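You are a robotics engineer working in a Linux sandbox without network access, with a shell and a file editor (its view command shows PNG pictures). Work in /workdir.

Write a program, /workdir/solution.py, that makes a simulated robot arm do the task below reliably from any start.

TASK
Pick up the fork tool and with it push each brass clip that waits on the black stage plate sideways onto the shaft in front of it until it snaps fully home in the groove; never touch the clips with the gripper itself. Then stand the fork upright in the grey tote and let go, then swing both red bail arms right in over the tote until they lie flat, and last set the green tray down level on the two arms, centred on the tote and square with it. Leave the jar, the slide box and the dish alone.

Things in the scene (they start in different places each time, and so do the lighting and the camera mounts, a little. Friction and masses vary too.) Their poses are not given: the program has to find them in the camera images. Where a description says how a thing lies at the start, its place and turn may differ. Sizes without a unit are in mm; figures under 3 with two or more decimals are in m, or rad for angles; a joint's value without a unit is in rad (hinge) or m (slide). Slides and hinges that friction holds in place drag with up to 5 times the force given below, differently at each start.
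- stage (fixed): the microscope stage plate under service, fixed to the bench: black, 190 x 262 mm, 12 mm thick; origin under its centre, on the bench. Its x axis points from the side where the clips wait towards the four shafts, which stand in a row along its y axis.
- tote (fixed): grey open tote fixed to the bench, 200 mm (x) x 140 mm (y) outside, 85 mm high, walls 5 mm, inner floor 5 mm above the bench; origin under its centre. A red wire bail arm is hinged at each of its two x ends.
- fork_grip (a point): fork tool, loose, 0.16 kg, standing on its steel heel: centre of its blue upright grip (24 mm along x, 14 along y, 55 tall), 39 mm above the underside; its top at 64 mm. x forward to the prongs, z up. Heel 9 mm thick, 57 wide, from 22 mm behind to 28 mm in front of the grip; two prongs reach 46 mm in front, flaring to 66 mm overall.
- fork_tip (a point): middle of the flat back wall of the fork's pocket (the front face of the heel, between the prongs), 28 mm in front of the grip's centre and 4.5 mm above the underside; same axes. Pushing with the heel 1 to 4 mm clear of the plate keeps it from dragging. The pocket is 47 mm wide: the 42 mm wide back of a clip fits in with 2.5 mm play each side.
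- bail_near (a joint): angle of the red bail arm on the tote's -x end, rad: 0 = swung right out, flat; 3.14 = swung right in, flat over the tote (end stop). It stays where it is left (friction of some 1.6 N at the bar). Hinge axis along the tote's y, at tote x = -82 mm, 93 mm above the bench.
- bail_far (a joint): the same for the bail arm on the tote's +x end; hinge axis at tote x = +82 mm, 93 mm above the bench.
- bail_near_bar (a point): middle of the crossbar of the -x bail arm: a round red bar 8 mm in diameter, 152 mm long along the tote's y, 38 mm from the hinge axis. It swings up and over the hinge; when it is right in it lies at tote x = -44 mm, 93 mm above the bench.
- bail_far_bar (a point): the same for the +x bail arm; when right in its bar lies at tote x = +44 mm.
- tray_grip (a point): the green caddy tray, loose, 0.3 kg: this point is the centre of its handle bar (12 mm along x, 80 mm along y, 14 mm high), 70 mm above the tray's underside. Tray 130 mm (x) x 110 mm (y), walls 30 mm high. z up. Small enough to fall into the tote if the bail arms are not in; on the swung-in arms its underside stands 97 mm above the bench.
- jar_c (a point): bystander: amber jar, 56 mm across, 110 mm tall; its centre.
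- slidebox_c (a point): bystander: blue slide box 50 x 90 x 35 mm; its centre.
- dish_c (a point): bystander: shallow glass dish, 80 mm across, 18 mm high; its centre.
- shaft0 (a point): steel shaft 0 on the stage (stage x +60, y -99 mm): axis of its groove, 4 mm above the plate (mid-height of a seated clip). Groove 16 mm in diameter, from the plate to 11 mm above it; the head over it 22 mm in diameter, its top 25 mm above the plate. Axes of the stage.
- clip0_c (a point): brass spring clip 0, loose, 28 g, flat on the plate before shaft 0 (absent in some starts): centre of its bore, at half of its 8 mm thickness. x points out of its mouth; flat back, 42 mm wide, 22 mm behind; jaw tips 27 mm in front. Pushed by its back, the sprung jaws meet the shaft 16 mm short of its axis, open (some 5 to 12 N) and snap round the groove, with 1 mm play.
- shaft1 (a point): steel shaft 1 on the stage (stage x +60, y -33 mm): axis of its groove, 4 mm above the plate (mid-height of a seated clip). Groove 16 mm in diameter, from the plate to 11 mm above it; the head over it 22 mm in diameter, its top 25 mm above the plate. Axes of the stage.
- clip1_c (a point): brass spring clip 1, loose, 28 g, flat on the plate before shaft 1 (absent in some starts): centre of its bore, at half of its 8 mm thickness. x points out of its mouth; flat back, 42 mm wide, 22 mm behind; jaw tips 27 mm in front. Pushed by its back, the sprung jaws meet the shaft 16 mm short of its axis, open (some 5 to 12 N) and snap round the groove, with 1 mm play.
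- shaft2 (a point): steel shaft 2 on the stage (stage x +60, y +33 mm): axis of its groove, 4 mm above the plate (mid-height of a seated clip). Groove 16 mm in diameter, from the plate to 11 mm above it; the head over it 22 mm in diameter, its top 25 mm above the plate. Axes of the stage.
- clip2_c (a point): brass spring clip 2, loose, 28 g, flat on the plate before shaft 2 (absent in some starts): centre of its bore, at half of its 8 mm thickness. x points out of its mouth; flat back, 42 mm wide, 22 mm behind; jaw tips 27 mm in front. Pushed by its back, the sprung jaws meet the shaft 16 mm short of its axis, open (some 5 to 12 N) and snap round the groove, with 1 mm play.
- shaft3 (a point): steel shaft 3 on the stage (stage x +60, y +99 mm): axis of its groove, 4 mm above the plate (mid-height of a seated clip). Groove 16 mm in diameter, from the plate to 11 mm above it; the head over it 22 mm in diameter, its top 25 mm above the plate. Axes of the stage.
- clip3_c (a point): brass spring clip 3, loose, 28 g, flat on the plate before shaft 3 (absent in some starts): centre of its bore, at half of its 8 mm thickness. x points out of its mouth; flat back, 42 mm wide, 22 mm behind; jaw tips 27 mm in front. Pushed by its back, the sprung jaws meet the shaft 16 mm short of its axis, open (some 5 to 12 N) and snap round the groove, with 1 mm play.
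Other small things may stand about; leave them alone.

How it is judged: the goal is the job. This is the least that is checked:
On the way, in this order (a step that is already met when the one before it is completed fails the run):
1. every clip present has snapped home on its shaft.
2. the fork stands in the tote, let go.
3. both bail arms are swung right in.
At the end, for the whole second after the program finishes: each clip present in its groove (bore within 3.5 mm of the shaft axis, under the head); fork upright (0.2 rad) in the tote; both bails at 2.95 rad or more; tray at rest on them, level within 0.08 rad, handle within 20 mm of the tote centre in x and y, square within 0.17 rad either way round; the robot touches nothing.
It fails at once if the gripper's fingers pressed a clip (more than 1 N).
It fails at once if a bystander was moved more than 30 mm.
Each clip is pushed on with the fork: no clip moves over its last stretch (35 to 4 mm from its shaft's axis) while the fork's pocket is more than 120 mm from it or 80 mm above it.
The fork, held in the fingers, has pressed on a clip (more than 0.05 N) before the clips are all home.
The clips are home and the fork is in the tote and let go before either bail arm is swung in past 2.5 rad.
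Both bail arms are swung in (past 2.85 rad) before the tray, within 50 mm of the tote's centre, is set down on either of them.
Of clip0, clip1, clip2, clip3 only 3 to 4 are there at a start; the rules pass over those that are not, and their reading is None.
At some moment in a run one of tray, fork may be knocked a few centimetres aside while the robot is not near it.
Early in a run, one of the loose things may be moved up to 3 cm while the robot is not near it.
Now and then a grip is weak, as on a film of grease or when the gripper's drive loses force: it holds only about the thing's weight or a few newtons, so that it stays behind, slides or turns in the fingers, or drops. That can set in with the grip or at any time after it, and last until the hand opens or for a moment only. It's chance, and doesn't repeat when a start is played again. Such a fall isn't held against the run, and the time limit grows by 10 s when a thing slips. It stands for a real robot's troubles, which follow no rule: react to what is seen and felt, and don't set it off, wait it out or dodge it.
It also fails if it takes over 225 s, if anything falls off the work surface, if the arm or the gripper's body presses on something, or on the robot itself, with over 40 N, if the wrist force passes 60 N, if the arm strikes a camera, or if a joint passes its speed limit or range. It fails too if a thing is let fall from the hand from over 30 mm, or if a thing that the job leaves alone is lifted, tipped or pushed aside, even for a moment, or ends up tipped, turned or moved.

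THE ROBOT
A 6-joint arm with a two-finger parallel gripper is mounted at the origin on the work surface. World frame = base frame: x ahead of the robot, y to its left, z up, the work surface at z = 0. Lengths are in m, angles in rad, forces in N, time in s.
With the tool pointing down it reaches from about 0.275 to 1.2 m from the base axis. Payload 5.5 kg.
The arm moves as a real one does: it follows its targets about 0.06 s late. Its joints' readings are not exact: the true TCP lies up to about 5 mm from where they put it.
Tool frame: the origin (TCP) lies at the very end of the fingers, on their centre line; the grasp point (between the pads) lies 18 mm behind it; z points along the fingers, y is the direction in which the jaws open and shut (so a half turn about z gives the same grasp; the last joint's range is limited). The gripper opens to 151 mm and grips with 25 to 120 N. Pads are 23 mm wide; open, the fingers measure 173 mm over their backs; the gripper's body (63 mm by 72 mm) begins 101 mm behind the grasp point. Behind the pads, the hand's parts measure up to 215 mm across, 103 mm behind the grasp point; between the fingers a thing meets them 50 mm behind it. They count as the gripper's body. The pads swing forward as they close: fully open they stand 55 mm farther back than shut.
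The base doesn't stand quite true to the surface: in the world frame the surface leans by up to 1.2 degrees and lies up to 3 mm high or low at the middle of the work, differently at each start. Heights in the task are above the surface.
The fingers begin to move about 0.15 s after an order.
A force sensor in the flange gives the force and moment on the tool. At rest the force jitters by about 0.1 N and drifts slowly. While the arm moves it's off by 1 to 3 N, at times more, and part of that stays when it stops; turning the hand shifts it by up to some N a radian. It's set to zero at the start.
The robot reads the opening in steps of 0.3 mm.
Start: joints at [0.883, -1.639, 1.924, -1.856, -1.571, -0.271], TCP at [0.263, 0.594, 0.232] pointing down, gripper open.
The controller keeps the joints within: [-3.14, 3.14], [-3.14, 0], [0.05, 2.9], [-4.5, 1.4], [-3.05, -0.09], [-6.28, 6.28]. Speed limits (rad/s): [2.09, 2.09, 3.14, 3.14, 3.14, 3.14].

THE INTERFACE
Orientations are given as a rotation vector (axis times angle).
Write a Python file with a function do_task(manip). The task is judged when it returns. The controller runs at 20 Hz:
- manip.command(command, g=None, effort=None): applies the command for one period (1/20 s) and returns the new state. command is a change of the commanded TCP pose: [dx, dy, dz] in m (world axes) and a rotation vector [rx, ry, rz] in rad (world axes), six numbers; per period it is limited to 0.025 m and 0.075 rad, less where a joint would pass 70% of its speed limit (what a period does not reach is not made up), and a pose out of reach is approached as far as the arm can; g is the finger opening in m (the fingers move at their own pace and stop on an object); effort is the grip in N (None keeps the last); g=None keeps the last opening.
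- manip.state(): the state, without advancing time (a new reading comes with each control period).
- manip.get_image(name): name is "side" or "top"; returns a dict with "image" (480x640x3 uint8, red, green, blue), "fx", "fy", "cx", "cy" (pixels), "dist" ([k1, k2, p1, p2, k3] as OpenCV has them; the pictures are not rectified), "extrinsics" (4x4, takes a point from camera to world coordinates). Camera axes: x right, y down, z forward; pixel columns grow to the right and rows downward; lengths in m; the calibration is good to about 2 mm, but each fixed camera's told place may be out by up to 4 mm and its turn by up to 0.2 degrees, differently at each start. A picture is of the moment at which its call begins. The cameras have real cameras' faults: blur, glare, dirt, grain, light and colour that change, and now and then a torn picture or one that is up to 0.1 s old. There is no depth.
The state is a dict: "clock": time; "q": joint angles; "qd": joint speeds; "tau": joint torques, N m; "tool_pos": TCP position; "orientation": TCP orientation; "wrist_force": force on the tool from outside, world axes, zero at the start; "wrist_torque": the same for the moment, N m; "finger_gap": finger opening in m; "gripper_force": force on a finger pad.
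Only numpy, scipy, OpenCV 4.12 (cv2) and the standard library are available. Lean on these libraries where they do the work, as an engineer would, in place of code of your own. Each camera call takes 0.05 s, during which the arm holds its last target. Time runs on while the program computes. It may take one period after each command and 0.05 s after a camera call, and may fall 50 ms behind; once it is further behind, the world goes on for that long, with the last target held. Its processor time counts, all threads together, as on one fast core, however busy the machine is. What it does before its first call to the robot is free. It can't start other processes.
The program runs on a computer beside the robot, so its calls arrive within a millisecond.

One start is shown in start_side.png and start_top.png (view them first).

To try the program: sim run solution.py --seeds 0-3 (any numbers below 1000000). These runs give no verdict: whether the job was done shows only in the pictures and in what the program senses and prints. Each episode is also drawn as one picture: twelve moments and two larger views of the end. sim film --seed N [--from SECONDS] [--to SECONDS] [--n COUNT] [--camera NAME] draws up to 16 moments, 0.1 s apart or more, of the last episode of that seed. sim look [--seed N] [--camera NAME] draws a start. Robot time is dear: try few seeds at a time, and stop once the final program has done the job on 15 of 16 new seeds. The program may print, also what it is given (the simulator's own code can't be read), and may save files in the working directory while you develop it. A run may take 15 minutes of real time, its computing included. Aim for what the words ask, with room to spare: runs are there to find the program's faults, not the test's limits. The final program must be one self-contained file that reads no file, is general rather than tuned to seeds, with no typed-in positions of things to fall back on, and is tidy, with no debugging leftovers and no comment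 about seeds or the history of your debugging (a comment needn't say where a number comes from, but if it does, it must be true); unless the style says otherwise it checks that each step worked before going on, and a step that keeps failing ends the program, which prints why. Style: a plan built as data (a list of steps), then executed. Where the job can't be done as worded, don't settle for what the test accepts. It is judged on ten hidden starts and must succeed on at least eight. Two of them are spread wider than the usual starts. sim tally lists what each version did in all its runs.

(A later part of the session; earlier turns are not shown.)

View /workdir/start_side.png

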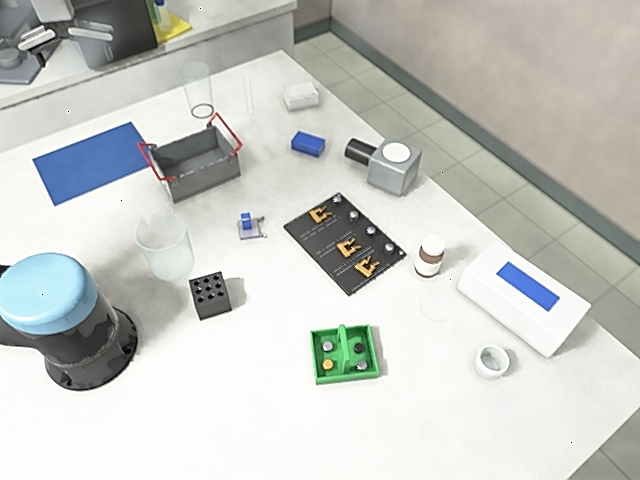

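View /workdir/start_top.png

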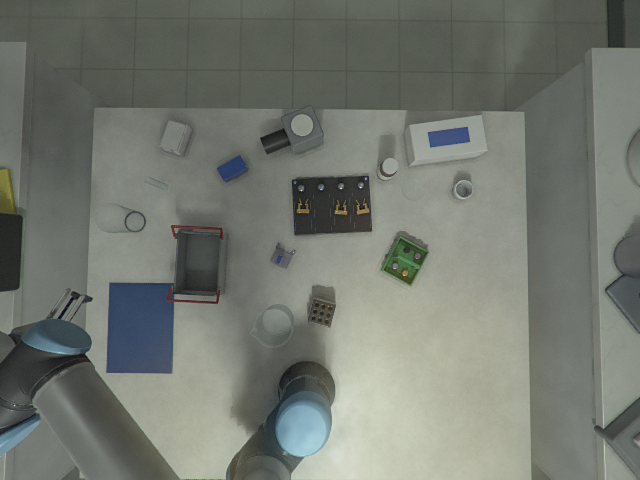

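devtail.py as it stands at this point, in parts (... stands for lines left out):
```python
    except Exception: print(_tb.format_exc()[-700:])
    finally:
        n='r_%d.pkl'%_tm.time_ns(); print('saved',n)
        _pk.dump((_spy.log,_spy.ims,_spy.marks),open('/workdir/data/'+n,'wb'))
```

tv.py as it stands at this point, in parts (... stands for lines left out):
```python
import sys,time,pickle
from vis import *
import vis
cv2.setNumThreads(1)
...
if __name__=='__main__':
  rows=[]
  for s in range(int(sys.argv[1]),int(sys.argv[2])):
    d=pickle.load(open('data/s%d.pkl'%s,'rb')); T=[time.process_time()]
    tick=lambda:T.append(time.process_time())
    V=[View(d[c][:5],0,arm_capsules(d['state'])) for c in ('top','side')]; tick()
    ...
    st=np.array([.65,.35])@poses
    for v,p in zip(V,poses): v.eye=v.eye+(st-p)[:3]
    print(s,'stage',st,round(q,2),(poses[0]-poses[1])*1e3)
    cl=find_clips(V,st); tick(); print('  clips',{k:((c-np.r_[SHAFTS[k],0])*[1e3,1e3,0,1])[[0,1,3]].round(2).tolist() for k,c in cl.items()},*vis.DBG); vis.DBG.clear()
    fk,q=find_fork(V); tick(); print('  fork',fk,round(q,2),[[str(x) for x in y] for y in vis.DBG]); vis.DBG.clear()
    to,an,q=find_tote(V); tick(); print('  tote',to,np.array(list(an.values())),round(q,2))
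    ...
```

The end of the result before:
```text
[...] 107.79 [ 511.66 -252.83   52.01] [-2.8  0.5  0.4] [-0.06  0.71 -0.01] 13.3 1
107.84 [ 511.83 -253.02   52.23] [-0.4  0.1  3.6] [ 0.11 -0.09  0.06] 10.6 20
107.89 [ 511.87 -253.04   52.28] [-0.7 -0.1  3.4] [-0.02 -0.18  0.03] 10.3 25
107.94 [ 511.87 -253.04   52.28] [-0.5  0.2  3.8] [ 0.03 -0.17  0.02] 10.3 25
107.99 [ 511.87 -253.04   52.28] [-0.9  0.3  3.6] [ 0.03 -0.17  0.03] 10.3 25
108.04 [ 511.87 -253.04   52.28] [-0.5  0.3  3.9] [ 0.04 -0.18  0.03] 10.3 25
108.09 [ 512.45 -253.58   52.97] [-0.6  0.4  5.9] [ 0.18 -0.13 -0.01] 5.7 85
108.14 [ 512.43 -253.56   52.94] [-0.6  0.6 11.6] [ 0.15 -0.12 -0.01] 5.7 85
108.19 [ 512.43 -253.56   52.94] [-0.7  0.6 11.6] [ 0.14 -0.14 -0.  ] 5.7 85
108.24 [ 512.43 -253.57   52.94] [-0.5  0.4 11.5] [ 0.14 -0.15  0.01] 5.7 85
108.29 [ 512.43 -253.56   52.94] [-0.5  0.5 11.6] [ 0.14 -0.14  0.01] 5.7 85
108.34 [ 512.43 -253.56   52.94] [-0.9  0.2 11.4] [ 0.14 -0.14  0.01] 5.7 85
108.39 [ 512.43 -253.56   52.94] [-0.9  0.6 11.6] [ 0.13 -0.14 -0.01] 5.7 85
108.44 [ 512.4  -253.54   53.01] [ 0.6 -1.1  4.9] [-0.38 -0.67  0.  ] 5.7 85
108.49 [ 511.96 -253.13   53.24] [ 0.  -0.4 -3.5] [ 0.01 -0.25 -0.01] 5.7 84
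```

```bash
cd /workdir; python3 - <<'E'
s=open('solution.py').read()
head=s[:s.index('# ---------------------------------------------------------------- the arm')]
head='''"""Seat the brass clips with the fork, stow the fork, swing the bails in, set the tray on them.

Things are found by fitting their outlines to both cameras' pictures. The last millimetres
are found by touch. PLAN, at the end, lists the steps and where to resume when one fails.
Units are m, rad, N and s; a pose is (x, y, z, yaw).
"""
'''+head
a=head.index('def find_clips'); b=head.index('def heel_edge_scores')
head=head[:a]+'''def find_clips(views, stage, known=()):
    """{shaft number: pose of its clip in the stage's frame}; known numbers are preferred."""
    plan = Plan(views, stage + (0, 0, 19 * MM, 0), (0.11, 0.145), 2 * MM)
    brass = plan.cue("brass")
    score, yaw = plan.match(brass - blur(brass, 15), CLIP, np.arange(-0.9, 0.91, 0.15))
    clips = []
    for index in plan.peaks(score, len(SHAFTS), 35 * MM):
        guess = np.r_[plan.points[index][:2], stage[2] + PLATE_TOP, yaw[index]]
        outline = Silhouette(views, "brass", posed(CLIP, guess), 3, posed(HEADS, stage), 1.0)
        pose, quality = outline.fit(lambda p: posed(CLIP, p), guess, [MM, MM, 0, 0.05])
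        if quality > 0.45:
            clips.append(np.r_[local(stage, pose[:3]), pose[3] - stage[3]])
    if not clips:
        return {}
    cost = np.abs(np.array(clips)[:, 1:2] - SHAFTS[:, 1])
    cost[:, list(known)] -= 25 * MM
    return {int(lane): clips[row] for row, lane in zip(*linear_sum_assignment(cost))}


'''+head[b:]
head=head.replace("def match(self, image, shape, yaws, margin, soften=0.7, method=cv2.TM_CCOEFF_NORMED):","def match(self, image, shape, yaws, soften=1.0, method=cv2.TM_CCOEFF):")
head=head.replace("n = int((np.linalg.norm(np.vstack(shape)[:, :2], axis=1).max() + margin) / self.cell)","n = int(np.linalg.norm(np.vstack(shape)[:, :2], axis=1).max() / self.cell) + 1")
head=head.replace('''np.radians(np.arange(-90, 90, 5)), 0.0)''','''np.radians(np.arange(-90, 90, 5)),
                            0.7, cv2.TM_CCOEFF_NORMED)''').replace("6)), 0.0, 1.3, cv2.TM_CCOEFF)","6)), 1.3)")
a=head.index('def find_tray'); b=head.index('def find_bail')
head=head[:a]+'''def tilted(p, points):
    """place() for p = (x, y, z, yaw, roll, pitch)."""
    return place(p, Rotation.from_rotvec([p[4], p[5], 0.0]).apply(points))


def find_tray(views, heights):
    """(x, y, z, yaw, roll, pitch) of the tray, which stands near one of the heights, or None."""
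    def model(p):
        return [tilted(p, part) for part in TRAY]

    def fit(start, tilt_step):
        outline = Silhouette(views, "green", model(start), 14, (), 1.5, 6.0)
        stereo = len(outline.patches) > 1
        return outline.fit(model, start, [MM, MM, MM * stereo, 0.02] + [tilt_step * stereo] * 2)

    fits = []
    for z in heights:
        plan = reach_plan(views, z + 20 * MM, 6 * MM)
        score, yaw = plan.match(plan.cue("green"), TRAY, np.radians(np.arange(-90, 90, 10)))
        index = np.unravel_index(np.argmax(score), score.shape)
        fits += [fit(np.r_[plan.points[index][:2], z, yaw[index] + quarter, 0, 0], 0.0)
                 for quarter in (0, np.pi / 2)]
    level, quality = max(fits, key=lambda found: found[1])
    leaning, leaning_quality = fit(level, 0.03)
    if max(quality, leaning_quality) < 0.35:
        return None
    return leaning if leaning_quality > quality + 0.04 else level


'''+head[b:]
head=head.replace('''"""Pose and score of the standing fork: its blue grip gives the place, its heel the turn."""''','''"""Pose of the standing fork, or None: its blue grip gives the place, its heel the turn."""''')
head=head.replace('''        grip = np.tile(np.repeat([outline.score(posed(GRIP, np.r_[guess[:3], yaw])) for yaw in yaws[1:60:3]], 3), 2)
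        total = edges + grip
''','''        grip = [outline.score(posed(GRIP, np.r_[guess[:3], yaw])) for yaw in yaws[:60:3]]
        total = edges + np.interp(yaws, yaws[:60:3], grip, period=np.pi)
''')
body='''# ---------------------------------------------------------------- the arm

UP = np.array([0.0, 0.0, 1.0])
DOWN = -UP
PERIOD = 0.05
LIGHT_GRIP = 25.0


class Fault(Exception):
    """A step did not have the effect it should have had."""


class Slip(Fault):
    """The thing in the fingers has moved in them or is gone."""


def beyond(value, band):
    """The part of value that lies outside +-band."""
    return value - np.clip(value, -band, band)


class Arm:
    """Moves the tool, always pointing down; pos and yaw are its commanded pose."""

    def __init__(self, manip):
        self.manip = manip
        self.state = manip.state()
        self.forces = deque([self.state["wrist_force"]], maxlen=3)
        x_axis = Rotation.from_rotvec(self.state["orientation"]).as_matrix()[:, 0]
        self.pos, self.yaw = np.array(self.state["tool_pos"]), np.arctan2(x_axis[1], x_axis[0])
        self.holding = None  # name of the thing in the fingers

    @property
    def gap(self):
        return self.state["finger_gap"]

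    def tick(self, shift=(0.0, 0.0, 0.0), spin=0.0, gap=None, effort=None):
        self.state = self.manip.command(np.r_[shift, 0.0, 0.0, spin], gap, effort)
        self.pos, self.yaw = self.pos + shift, self.yaw + spin
        self.forces.append(self.state["wrist_force"])
        if self.holding and self.gap < 2 * MM:
            lost, self.holding = self.holding, None
            raise Slip(f"the {lost} has left the fingers")

    def wait(self, periods):
        for _ in range(periods):
            self.tick()

    def tare(self):
        self.wait(3)
        return np.mean(self.forces, 0)

    def stop(self, back=(0.0, 0.0, 0.0)):
        """Drop the part of the command that the arm has not yet followed, and back off."""
        self.tick(np.clip(self.state["tool_pos"] + back - self.pos, -0.014, 0.014))

    def move(self, target, yaw=None, speed=0.38, limit=20.0):
        """Straight move with smooth ends; stops if it meets more than limit."""
        shift, spin = target - self.pos, 0.0 if yaw is None else yaw - self.yaw
        length = np.linalg.norm(shift)
        last_joint = abs(spin) + length / 0.3  # it also makes up for the base's turn
        seconds = max(np.pi / 2 * max(length / speed, abs(spin) / 1.4, last_joint / 2.1),
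                      np.sqrt(5 * length))
        ease = (1 - np.cos(np.linspace(0, np.pi, 3 + int(seconds / PERIOD)))) / 2
        zero = np.mean(self.forces, 0)
        for part in np.diff(ease):
            self.tick(part * shift, part * spin)
            load = self.forces[-1] - zero
            if np.linalg.norm(load) > limit and load @ shift < 0 and np.linalg.norm(self.forces[-1]) > limit / 2:
                self.stop(-2 * MM * shift / length)
                raise Fault("the hand met something on its way")

    def rise(self, z, speed=0.3):
        if z > self.pos[2]:
            self.move(np.r_[self.pos[:2], z], speed=speed)

    def touch(self, direction, distance, speed, force=4.0):
        """Creep until something is felt; the tool's position there, or None."""
        zero = self.tare()
        for _ in range(int(np.ceil(distance / (speed * PERIOD)))):
            self.tick(direction * speed * PERIOD)
            if (zero - self.forces[-1]) @ direction > force:
                spot = np.array(self.state["tool_pos"])
                self.stop(-0.4 * MM * direction)
                return spot
        return None

    def fingers(self, gap, effort=None):
        """Order an opening and wait until the fingers stand still."""
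        gaps = []
        while len(gaps) < 6 or (np.ptp(gaps[-3:]) > 0.4 * MM and len(gaps) < 40):
            self.tick(gap=gap, effort=effort)
            gaps.append(self.gap)

    def release(self, gap):
        self.holding = None
        self.fingers(gap)

    def confirm_grip(self, name, width):
        """Checks the opening of lightly closed fingers, whose pads give by a millimetre or two."""
        if not -4 * MM < self.gap - width < 2.5 * MM:
            raise Slip(f"the fingers closed to {self.gap / MM:.1f} mm on the {name}")
        self.holding = name

    def grasp(self, name, width, effort):
        """Close gently, so that the thing can slide to the middle, and then squeeze."""
        for gap in np.arange(self.gap - 4 * MM, width - 4 * MM, -3 * MM):
            self.tick(gap=gap, effort=LIGHT_GRIP)
        self.fingers(0.0)
        self.confirm_grip(name, width)
        self.fingers(0.0, effort)


# ---------------------------------------------------------------- the job

TRAVEL_Z = 0.19                            # of the fingertips, clear of all they pass over
GRIP_WIDTH, BAR_WIDTH, HANDLE_WIDTH = 14 * MM, 8 * MM, 12 * MM
FORK_TIP_Z, TRAY_TIP_Z = 20 * MM, 50 * MM  # fingertips above the underside of what they hold
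WALL_AHEAD, PRONGS_AHEAD = 28 * MM, 46 * MM
CLIP_BACK, HEAD_RADIUS = 22 * MM, 11 * MM
TOTE_FLOOR, TRAY_SEAT = 5 * MM, 97 * MM
HEEL_CLEARANCE = 2.3 * MM
PROBED_SHAFT = SHAFTS[2]                   # an inner one, away from things beside the stage


def in_mm(vector):
    return "(" + ", ".join(f"{v / MM:.1f}" for v in vector) + ") mm"


class Job:
    """What is known of the scene, and the steps; each returns a line on how it went."""

    def __init__(self, manip):
        self.manip, self.arm = manip, Arm(manip)
        self.start = self.arm.pos.copy()
        self.shifts = {"top": np.zeros(3), "side": np.zeros(3)}  # corrections of the cameras' places
        self.stage = self.tote = None             # as seen
        self.felt_stage = self.felt_tote = None   # as the hand meets them
        self.fork = self.tray = None              # None when they have to be looked for anew
        self.clips, self.bails = {}, {}
        self.bails_in = set()
        self.plate_z = self.last_touch = None     # the fork's last touch of the plate
        self.fork_stowed = False

    # ---- looking

    def look(self):
        """The views from the top and from the side."""
        self.arm.wait(4)
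        shots = [[self.manip.get_image(name) for name in self.shifts] for _ in range(5)]
        capsules = arm_capsules(self.arm.state)
        return [View(series, shift, capsules) for series, shift in zip(zip(*shots), self.shifts.values())]

    def stand_back(self, share=1.0):
        """Withdraw to some share of the way from the tote to the start, and look."""
        above_tote = np.r_[self.tote[:2], TRAVEL_Z]
        self.arm.rise(TRAVEL_Z)
        self.arm.move(above_tote + share * (self.start - above_tote))
        return self.look()

    def survey(self):
        views = self.look()
        poses, quality = find_stage(views)
        if quality < 0.15 or np.linalg.norm(poses[0, :2] - poses[1, :2]) > 0.03:
            raise Fault("the cameras do not agree on the stage")
        # Each camera is moved so that both see the stage in the same place.
        self.stage = np.average(poses, 0, weights=(0.7, 0.3))
        for name, view, pose in zip(self.shifts, views, poses):
            self.shifts[name] += (self.stage - pose)[:3]
            view.eye = view.eye + (self.stage - pose)[:3]
        self.clips = find_clips(views, self.stage)
        if len(self.clips) < 3:
            raise Fault(f"only {len(self.clips)} clips are seen")
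        self.tote, self.bails, quality = find_tote(views)
        if quality < 0.45:
            raise Fault("the tote is not seen")
        self.felt_tote = self.tote.copy()
        self.fork = find_fork(views)
        return f"clips {sorted(self.clips)}, bails at {self.bails[-1]:.2f} and {self.bails[1]:.2f} rad"

    def update_clips(self, views):
        seen = find_clips(views, self.stage, self.clips)
        self.clips.update(seen)
        return seen

    def waiting_clips(self):
        return [lane for lane, clip in self.clips.items()
                if np.linalg.norm(clip[:2] - SHAFTS[lane, :2]) > 7 * MM]

    def fork_seen_in_tote(self, views):
        """Only the top camera sees the tote's floor."""
        fork = find_fork(views[:1], near=self.tote + (0, 0, TOTE_FLOOR, 0))
        return fork is not None and np.all(np.abs(local(self.tote, fork[:3])[:2]) < (85 * MM, 55 * MM))

    # ---- the fork and the clips

    def pick_fork(self):
        arm = self.arm
        if self.fork is None:
            self.let_go_of_fork()
            views = self.stand_back()
            self.update_clips(views)
            if not self.waiting_clips() and self.fork_seen_in_tote(views):
                self.fork_stowed = True
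                return "it already stands in the tote"
            self.fork = find_fork(views)
        fork, self.fork = self.fork, None
        if fork is None:
            raise Fault("the fork is not seen standing anywhere")
        arm.tick(gap=GRIP_WIDTH + 27 * MM)
        arm.move(np.r_[fork[:2], TRAVEL_Z], fork[3])
        arm.move(fork[:3] + 0.14 * UP)
        again = find_fork(self.look(), near=fork)
        if again is None:
            raise Fault("the fork is no longer where it was")
        moved = np.linalg.norm(again[:2] - fork[:2])
        if moved > 4 * MM:
            fork = again
        arm.move(fork[:3] + 80 * MM * UP, fork[3])
        arm.move(fork[:3] + FORK_TIP_Z * UP, speed=0.08, limit=10.0)
        arm.grasp("fork", GRIP_WIDTH, 100)
        self.felt_stage = self.stage + (0, 0, FORK_TIP_Z, 0)
        arm.rise(arm.pos[2] + 52 * MM, speed=0.12)
        arm.wait(3)
        return f"taken at {in_mm(fork[:3])}, {moved / MM:.0f} mm from where it was first seen"

    def let_go_of_fork(self):
        """If the fingers still have the fork, stand it down, well onto the plate if it is there."""
        arm = self.arm
        if arm.holding:
            arm.holding = None
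            x, y, _ = local(self.felt_stage, arm.pos)
            if x > -0.12 and abs(y) < 0.12:
                self.fork_to(np.clip(x, -78 * MM, -50 * MM), speed=0.05, limit=30.0)
            arm.touch(DOWN, arm.pos[2] - FORK_TIP_Z - 6 * MM, 12 * MM, force=3.0)
        arm.release(GRIP_WIDTH + 24 * MM)
        self.last_touch = None

    def fork_to(self, x=None, y=None, z=None, **options):
        """Move the fork's grip in the stage's frame; z is the height of its underside."""
        here = local(self.felt_stage, self.arm.pos)
        target = [old if new is None else new for old, new in zip(here, (x, y, z))]
        self.arm.move(place(self.felt_stage, target), self.stage[3], **options)

    def fork_touch(self, direction, distance, speed, what):
        spot = self.arm.touch(turn(self.stage[3]) @ direction, distance, speed)
        if spot is None:
            raise Slip(f"the fork did not feel {what}")
        return local(self.felt_stage, spot)

    def touch_plate(self):
        """Feel the plate under the fork and hover just clear of it."""
        here = local(self.felt_stage, self.arm.pos)
        if self.last_touch is None:
            expected, tolerance, speed = PLATE_TOP, 9 * MM, 13 * MM
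        else:
            expected, speed = self.last_touch[2], 7 * MM
            tolerance = 2 * MM + 0.025 * np.linalg.norm(here[:2] - self.last_touch[:2])
        self.last_touch = self.fork_touch(DOWN, here[2] - expected + tolerance, speed, "the plate")
        if self.last_touch[2] > expected + tolerance:
            raise Slip("the fork met the plate too soon")
        self.hover(HEEL_CLEARANCE)

    def hover(self, clearance):
        self.fork_to(z=self.last_touch[2] + clearance, speed=0.03, limit=10.0)

    def behind_clips(self):
        """Stage x of the fork's grip at which the prongs pass behind every waiting clip."""
        backs = [place(self.clips[lane], CLIP[0])[:, 0].min() for lane in self.waiting_clips()]
        return min(backs + [-15 * MM]) - PRONGS_AHEAD - 6 * MM

    def feel_stage(self):
        """Find the plate's height and then, with the pocket around a shaft's head, its place."""
        if not self.waiting_clips():
            return None
        shaft, self.last_touch = PROBED_SHAFT, None
        self.arm.rise(self.felt_stage[2] + PLATE_TOP + 36 * MM, speed=0.1)
        self.fork_to(self.behind_clips() - 4 * MM, shaft[1], speed=0.25)
        self.update_clips(self.look())
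        self.fork_to(self.behind_clips() - 4 * MM, z=PLATE_TOP + 40 * MM, speed=0.15)
        self.touch_plate()

        self.hover(14.5 * MM)  # over the clips, level with the heads
        against_head = shaft[0] - HEAD_RADIUS - WALL_AHEAD
        self.fork_to(against_head - 10 * MM, speed=0.12, limit=10.0)
        x = self.fork_touch((1, 0, 0), 20 * MM, 10 * MM, "the shaft")[0]
        self.fork_to(x - 1.5 * MM)
        left = self.fork_touch((0, 1, 0), 28 * MM, 14 * MM, "the shaft with its right prong")[1]
        self.fork_to(y=left - 21 * MM, speed=0.08)
        right = self.fork_touch((0, -1, 0), 13 * MM, 14 * MM, "the shaft with its left prong")[1]
        error = np.array([x - against_head, (left + right) / 2 - shaft[1], 0.0])
        self.felt_stage[:3] += turn(self.stage[3]) @ error
        self.fork_to(y=shaft[1], speed=0.1)
        self.fork_to(self.behind_clips(), speed=0.2)
        return f"felt {in_mm(error[:2])} from where it was seen"

    def seat_clip(self, lane):
        if lane not in self.waiting_clips():
            return None
        shaft = SHAFTS[lane]
        self.fork_to(self.behind_clips(), speed=0.15)
        self.hover(6 * MM)
        back = place(self.clips[lane], (-CLIP_BACK, 0, 0))
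        # The flared prongs allow a path nearer the lane's middle, clear of the next clip.
        self.fork_to(y=back[1] + np.clip(shaft[1] - back[1], -3 * MM, 3 * MM), speed=0.15, limit=10.0)
        self.touch_plate()

        # Gather the clip in the pocket and line it up while its jaws are short of the shaft.
        home = shaft[0] - CLIP_BACK - WALL_AHEAD
        lined_up = home - 30 * MM
        self.fork_to(min(back[0] - WALL_AHEAD + 3 * MM, lined_up), speed=0.05, limit=10.0)
        self.fork_to(lined_up, shaft[1], speed=0.04, limit=10.0)
        self.touch_plate()

        short = self.press_home(home)
        self.fork_to(home - 30 * MM, speed=0.08)
        self.fork_to(self.behind_clips(), z=self.last_touch[2] + 6 * MM, speed=0.15)
        if lane not in self.update_clips(self.look()) and short < 3 * MM:
            self.clips[lane] = np.r_[shaft, 0.0]  # hidden from here; seen later from over the tote
        if lane in self.waiting_clips():
            raise (Slip if short < 3 * MM else Fault)("the clip is not home")
        return (f"stop felt {-short / MM:+.1f} mm from where it should be, "
                f"clip seen {in_mm(self.clips[lane][:2] - shaft[:2])} from the shaft")

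    def press_home(self, home):
        """Push to the stop, giving way sideways and upwards; how far short of home it ended."""
        arm, axes = self.arm, turn(self.stage[3])
        zero = arm.tare()
        while True:
            short = home - local(self.felt_stage, arm.state["tool_pos"])[0]
            load = (arm.forces[-1] - zero) @ axes
            if -load[0] > (10.0 if short < 2 * MM else 26.0):
                arm.stop()
                return short
            if short < -4.5 * MM:
                raise Slip("the fork gave way in the fingers")
            give = np.clip(beyond(load, 2.5) * (0, 0.04 * MM, 0.01 * MM), (0, -0.4 * MM, 0), 0.4 * MM)
            forward = (15 if short > 3 * MM else 7) * MM * PERIOD
            arm.tick(axes @ (give + (forward, 0, 0)))

    def carry_fork_to_tote(self):
        """With the fork over the tote both cameras see the whole stage."""
        if self.fork_stowed:
            return None
        self.arm.rise(0.17, speed=0.2)
        self.arm.move(np.r_[self.tote[:2], 0.17], self.tote[3] + np.pi / 2, speed=0.3)
        seen = self.update_clips(self.look())
        if self.waiting_clips():
            raise Fault(f"clips {self.waiting_clips()} are not home")
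        return f"clips {sorted(seen)} are seen home"

    def stand_fork(self):
        if self.fork_stowed:
            return None
        arm = self.arm
        standing = place(self.tote, (0, 0, TOTE_FLOOR + FORK_TIP_Z))
        arm.move(standing + 42 * MM * UP, speed=0.15, limit=10.0)
        spot = arm.touch(DOWN, 50 * MM, 14 * MM, force=3.5)
        arm.release(GRIP_WIDTH + 20 * MM)
        arm.rise(0.11, speed=0.15)
        felt = spot is not None and abs(spot[2] - standing[2]) < 12 * MM
        seen = self.fork_seen_in_tote(self.stand_back(0.5))
        if not (felt or seen):
            raise Slip("the fork does not stand in the tote")
        self.fork_stowed = True
        return f"floor felt: {felt}, fork seen standing: {seen}"

    # ---- the bails

    def look_at_bails(self):
        views = self.stand_back(0.5)
        for end in self.bails:
            self.bails[end] = find_bail(views, self.tote, end)[0]
        return views

    def swing_bail(self, end):
        if end in self.bails_in:
            return None
        arm = self.arm
        if self.bails[end] is None:
            arm.release(BAR_WIDTH + 14 * MM)
            self.look_at_bails()
        angle, self.bails[end] = self.bails[end], None
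        zero = self.grip_bar(end, angle)
        peak = self.follow_arc(end, angle, zero)
        arm.release(BAR_WIDTH + 14 * MM)
        arm.rise(0.16)
        self.bails_in.add(end)
        return f"from {angle:.2f} rad to its stop, with at most {peak:.0f} N on the way"

    def grip_bar(self, end, angle):
        """Straddle the crossbar and close on it; returns the force reading without load."""
        arm, along = self.arm, turn(self.tote[3])[:, 0]
        bar = place(self.felt_tote, bar_centre(end, angle))
        arm.tick(gap=BAR_WIDTH + 22 * MM, effort=LIGHT_GRIP)
        arm.rise(0.16)
        arm.move(np.r_[bar[:2], 0.16], self.tote[3] + np.pi / 2)
        arm.move(bar + 12 * MM * UP, speed=0.15, limit=10.0)
        rim = arm.touch(DOWN, 30 * MM, 10 * MM)  # beside a low bar one finger meets the tote's rim
        if rim is not None:
            arm.move(rim + 2 * MM * UP)
        zero = arm.tare()
        for gap in np.r_[np.arange(arm.gap, 0, -1.2 * MM), np.zeros(5)]:
            push = beyond((arm.forces[-1] - zero) @ along, 1.0)
            arm.tick(along * np.clip(0.05 * MM * push, -MM, MM), gap=gap)
        arm.confirm_grip("bail", BAR_WIDTH)
        if angle < 0.9:  # a bar this low cannot give way, so it has centred the hand
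            self.felt_tote[:3] += along * ((arm.pos - bar) @ along)
        return zero

    def follow_arc(self, end, angle, zero):
        """Take the gripped bar over the hinge and down to its stop; returns the largest load.

        While it is lifted the bar rolls towards the fingertips, so the hand rises by that much
        more. Over the top the fingers only cage the bar, and the hand sinks back.
        """
        arm, axes = self.arm, turn(self.tote[3])
        rolled = peak = 0.0
        while angle < np.pi + 0.45:
            load = (arm.forces[-1] - zero) @ axes
            if angle > np.pi - 0.25 and load[2] > 22.0:
                arm.stop()
                return peak
            if np.linalg.norm(load) > 42.0:
                arm.stop()
                raise Fault("the bail binds")
            peak = max(peak, np.linalg.norm(load))
            step = (0.8 if angle < np.pi - 0.1 else 0.3) * PERIOD
            caged = 1.25 < angle < 1.8
            lift = BAR_RADIUS * step if angle <= 1.25 else -min(rolled, 0.5 * MM) * caged
            spoke = np.array([end * np.cos(angle), 0.0, np.sin(angle)])
            give = beyond(load @ spoke, 2.0) * spoke * (0.04 * MM, 0, 0.015 * MM * (angle <= 1.25))
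            arc = bar_centre(end, angle + step) - bar_centre(end, angle)
            arm.tick(axes @ (arc + give + lift * UP), gap=(BAR_WIDTH + 2 * MM) * caged)
            angle, rolled = angle + step, rolled + lift
        raise Slip("the bail's stop was not felt")

    def check_bails(self):
        views = self.look_at_bails()
        self.bails_in = {end for end in self.bails_in if self.bails[end] > 2.97}
        angles = f"seen at {self.bails[-1]:.2f} and {self.bails[1]:.2f} rad"
        if len(self.bails_in) < 2:
            raise Fault(f"the bails are {angles}")
        self.tray = find_tray(views, [0.0])
        return angles

    # ---- the tray

    def pick_tray(self):
        arm = self.arm
        if self.tray is None:
            if arm.holding:
                arm.touch(DOWN, arm.pos[2] - TRAY_TIP_Z + 8 * MM, 14 * MM, force=5.0)
            arm.release(HANDLE_WIDTH + 30 * MM)
            self.tray = find_tray(self.stand_back(), [0.0, self.tote[2] + TRAY_SEAT])
        tray, self.tray = self.tray, None
        if tray is None:
            raise Fault("the tray is not seen")

        def over_handle(pose, height):
            handle = tilted(pose, (0, 0, 70 * MM))
            return handle + (height - 70 * MM) * UP, np.pi / 2 + wrap(pose[3], np.pi)

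        arm.tick(gap=HANDLE_WIDTH + 32 * MM)
        hover, yaw = over_handle(tray, 0.135)
        hover[1] += 0.03  # a little behind the tray as the side camera sees it
        arm.rise(hover[2])
        arm.move(np.r_[hover[:2], arm.pos[2]], yaw)
        arm.move(hover)
        again = find_tray(self.look(), [tray[2]])
        if again is None:
            raise Fault("the tray is no longer where it was")
        moved = np.linalg.norm(again[:2] - tray[:2])
        if moved > 5 * MM:
            tray = again
        arm.move(*over_handle(tray, 100 * MM))
        arm.move(over_handle(tray, TRAY_TIP_Z)[0], speed=0.08, limit=10.0)
        arm.grasp("tray", HANDLE_WIDTH, 60)
        arm.rise(self.tote[2] + TRAY_SEAT + TRAY_TIP_Z + 50 * MM, speed=0.18)
        return f"taken at {in_mm(tray[:3])}, {moved / MM:.0f} mm from where it was first seen"

    def set_tray_down(self):
        arm = self.arm
        seated = place(self.felt_tote, (0, 0, TRAY_SEAT + TRAY_TIP_Z))
        yaw = arm.yaw + wrap(self.tote[3] + np.pi / 2 - arm.yaw, np.pi)
        arm.move(np.r_[seated[:2], arm.pos[2]], yaw, speed=0.3)
        spot = arm.touch(DOWN, arm.pos[2] - seated[2] + 12 * MM, 14 * MM, force=5.0)
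        arm.release(HANDLE_WIDTH + 26 * MM)
        arm.rise(seated[2] + 60 * MM, speed=0.12)
        return "the bails were not felt" if spot is None else f"bails felt {(spot - seated)[2] / MM:+.1f} mm from their height"

    def check_tray(self):
        self.tray = tray = find_tray(self.stand_back(), [self.tote[2] + TRAY_SEAT])
        if tray is None:
            raise Fault("the tray is not seen on the tote")
        offset = local(self.tote, tray[:3]) - TRAY_SEAT * UP
        skew, tilt = wrap(tray[3] - self.tote[3], np.pi), np.hypot(*tray[4:])
        report = f"{in_mm(offset)} from its place, turned {skew:.2f} rad, tilted {tilt:.2f} rad"
        if np.abs(offset).max() > 12 * MM or abs(skew) > 0.1 or tilt > 0.08:
            raise Fault(f"the tray is {report}")
        return report


# ---------------------------------------------------------------- the plan

class Step(NamedTuple):
    name: str
    action: Callable
    args: tuple = ()
    after_fault: str = ""  # the step to resume at; by default this one
    after_slip: str = ""   # the same after a Slip; by default as after any fault


PICK_FORK, FEEL_STAGE = "pick up the fork", "feel the stage"
NEAR_BAIL, PICK_TRAY = "swing the near bail in", "pick up the tray"
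PLAN = [
    Step("survey the bench", Job.survey),
    Step(PICK_FORK, Job.pick_fork),
    Step(FEEL_STAGE, Job.feel_stage, after_fault=PICK_FORK),
    *[Step(f"seat clip {lane}", Job.seat_clip, (lane,), FEEL_STAGE, PICK_FORK) for lane in (3, 2, 1, 0)],
    Step("check the clips", Job.carry_fork_to_tote, (), FEEL_STAGE, PICK_FORK),
    Step("stand the fork in the tote", Job.stand_fork, after_fault=PICK_FORK),
    Step(NEAR_BAIL, Job.swing_bail, (-1,)),
    Step("swing the far bail in", Job.swing_bail, (1,)),
    Step("check the bails", Job.check_bails, after_fault=NEAR_BAIL),
    Step(PICK_TRAY, Job.pick_tray),
    Step("set the tray on the bails", Job.set_tray_down, after_fault=PICK_TRAY),
    Step("check the tray", Job.check_tray, after_fault=PICK_TRAY),
]
MAX_FAILURES = 4  # of any one step


def do_task(manip):
    job, failures, index = Job(manip), Counter(), 0
    names = [step.name for step in PLAN]

    def say(text):
        print(f"{job.arm.state['clock']:6.1f} s  {text}")

    while index < len(PLAN):
        step = PLAN[index]
        try:
            outcome = step.action(job, *step.args)
        except Fault as fault:
            failures[step.name] += 1
            if failures[step.name] >= MAX_FAILURES:
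                say(f"giving up: '{step.name}' failed {MAX_FAILURES} times, at last because {fault}")
                return
            resume = isinstance(fault, Slip) and step.after_slip or step.after_fault or step.name
            say(f"{step.name} FAILED: {fault}; resuming at '{resume}'")
            index = names.index(resume)
        else:
            if outcome:
                say(f"{step.name}: {outcome}")
            index += 1
    say("the job is done")
'''
open('solution.py','w').write((head+body).replace("self.plate_z = self.last_touch = None     #","self.last_touch = None                    #"))
E
cat > devtail.py <<'E'

# ---- dev wrapper
import pickle as _pk, time as _tm, traceback as _tb
_inner = do_task
class _Spy:
    def __init__(s, m): s.m=m; s.log=[]; s.ims=[]
    def state(s): return s.m.state()
    def command(s, c, g=None, effort=None):
        st=s.m.command(c,g,effort); s.log.append(dict(st,cmd=np.array(c))); return st
    def get_image(s, n):
        im=s.m.get_image(n); s.ims.append((n,s.log[-1] if s.log else s.m.state(),im)); return im
def do_task(manip):
    _spy=_Spy(manip)
    try: _inner(_spy)
    except Exception: print(_tb.format_exc()[-900:])
    finally:
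        n='r_%d.pkl'%_tm.time_ns(); print('saved',n)
        looks=[]
        for i in range(0,len(_spy.ims)-9,10):
            g=_spy.ims[i:i+10]; o=[]
            for k in (0,1):
                st=np.stack([x[2]['image'] for x in g[k::2]])
                im=((st.sum(0,dtype=np.float32)-st.max(0)-st.min(0))/3+.5).astype(np.uint8)
                o.append(dict(g[k][2],image=cv2.imencode('.png',im)[1]))
            looks.append((g[0][1],o))
        _pk.dump((_spy.log,looks,[]),open('/workdir/data/'+n,'wb'))
E
cat > pk.py <<'E'
import pickle,sys,numpy as np
for s in sys.argv[1:]:
    log=pickle.load(open('/workdir/data/run%s.pkl'%s,'rb'))[0]
    f=np.array([np.linalg.norm(l['wrist_force']) for l in log]);t=np.array([l['clock'] for l in log])
    print(s,' '.join('%.1f:%d'%(t[i],f[i]) for i in range(1,len(f)-1) if f[i]>14 and f[i]==f[max(0,i-8):i+8].max()))
E
sed -i 's/^from vis import \*/from solution import */; /^import vis/d; s/,\*vis.DBG); vis.DBG.clear()/)/' tv.py
cat > t3.py <<'E'
from tv import *
for s in range(16):
    d=pickle.load(open('data/s%d.pkl'%s,'rb'))
    V=[View(d[c][:5],0,arm_capsules(d['state'])) for c in ('top','side')]
    poses,q=find_stage(V); st=np.average(poses,0,weights=(.7,.3))
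    for v,p in zip(V,poses): v.eye=v.eye+(st-p)[:3]
    to,an,q=find_tote(V)
    print(s,st,sorted(find_clips(V,st)),find_fork(V),find_tray(V,[0,.097]),np.array([an[-1],an[1],find_bail(V,to,-1)[0],find_bail(V,to,1)[0]]))
E
OMP_NUM_THREADS=1 python3 t3.py
```

```text
0 [ 0.629 -0.114  0.    -0.08 ] [1, 2, 3] [ 0.454 -0.062  0.004 -0.105] [ 0.404 -0.4    0.002 -0.384  0.     0.   ] [0.55  0.361 0.549 0.349]
1 [ 0.619 -0.05   0.     0.073] [0, 1, 2] [0.426 0.09  0.004 0.733] [ 0.518 -0.391  0.002  0.495  0.     0.   ] [0.481 0.058 0.486 0.063]
2 [ 0.587 -0.127  0.    -0.066] [0, 1, 2, 3] [0.448 0.114 0.002 1.152] [ 0.502 -0.417 -0.001 -0.351  0.     0.   ] [0.193 0.648 0.19  0.649]
3 [0.597 0.015 0.    0.013] [0, 1, 2, 3] [0.425 0.01  0.001 0.   ] [ 0.512 -0.253  0.001 -0.052  0.     0.   ] [0.113 0.559 0.116 0.559]
4 [ 0.581  0.069  0.    -0.067] [0, 1, 2, 3] [ 0.405 -0.154  0.008  0.052] [ 0.505 -0.427  0.006  0.41   0.     0.   ] [0.444 0.427 0.443 0.433]
5 [ 0.611 -0.057  0.    -0.041] [0, 1, 3] [ 0.434 -0.018 -0.001 -0.785] [ 0.434 -0.38  -0.005 -0.039  0.     0.   ] [0.064 0.399 0.067 0.389]
6 [ 0.645  0.037  0.    -0.017] [1, 2, 3] [ 0.456 -0.005  0.001  0.157] [ 0.394 -0.319  0.006  0.226  0.     0.   ] [0.506 0.245 0.505 0.246]
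7 [ 0.571 -0.069  0.    -0.045] [0, 2, 3] [ 0.349 -0.235 -0.    -0.262] [ 0.402 -0.408 -0.003 -0.439  0.     0.   ] [0.403 0.341 0.408 0.326]
8 [0.545 0.008 0.    0.044] [0, 2, 3] [ 0.411 -0.198  0.009 -0.681] [ 0.467 -0.353  0.007 -0.344  0.     0.   ] [0.499 0.161 0.499 0.163]
9 [ 0.645 -0.013  0.     0.044] [0, 1, 2, 3] [0.448 0.007 0.003 0.157] [ 0.484 -0.255  0.009 -0.201  0.     0.   ] [0.545 0.37  0.545 0.367]
10 [ 0.606 -0.02   0.    -0.062] [0, 1, 2, 3] [ 0.426  0.047  0.003 -0.314] [ 0.494 -0.263  0.002 -0.201  0.     0.   ] [0.225 0.199 0.228 0.198]
11 [ 0.622 -0.091  0.    -0.07 ] [0, 1, 2] [ 0.451  0.054 -0.004  0.105] [ 0.508 -0.381  0.003 -0.635  0.     0.   ] [0.403 0.341 0.404 0.333]
12 [ 0.614 -0.098  0.    -0.05 ] [0, 1, 2, 3] [ 0.429  0.072 -0.002  0.838] [ 0.513 -0.404  0.009 -0.062  0.     0.   ] [0.515 0.541 0.514 0.533]
13 [ 0.625  0.009  0.    -0.041] [0, 1, 2, 3] [ 0.433 -0.064  0.005  0.995] [ 0.544 -0.269  0.002 -0.352  0.     0.   ] [0.328 0.396 0.32  0.389]
14 [ 0.606 -0.035  0.     0.061] [0, 1, 2, 3] [ 0.412 -0.082 -0.    -0.995] [ 0.501 -0.283  0.004  0.416  0.     0.   ] [0.518 0.693 0.518 0.692]
15 [ 0.603 -0.051  0.    -0.075] [0, 2, 3] [ 0.42  -0.047  0.002 -0.367] [ 0.451 -0.32  -0.002 -0.285  0.     0.   ] [0.555 0.182 0.556 0.16 ]
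```

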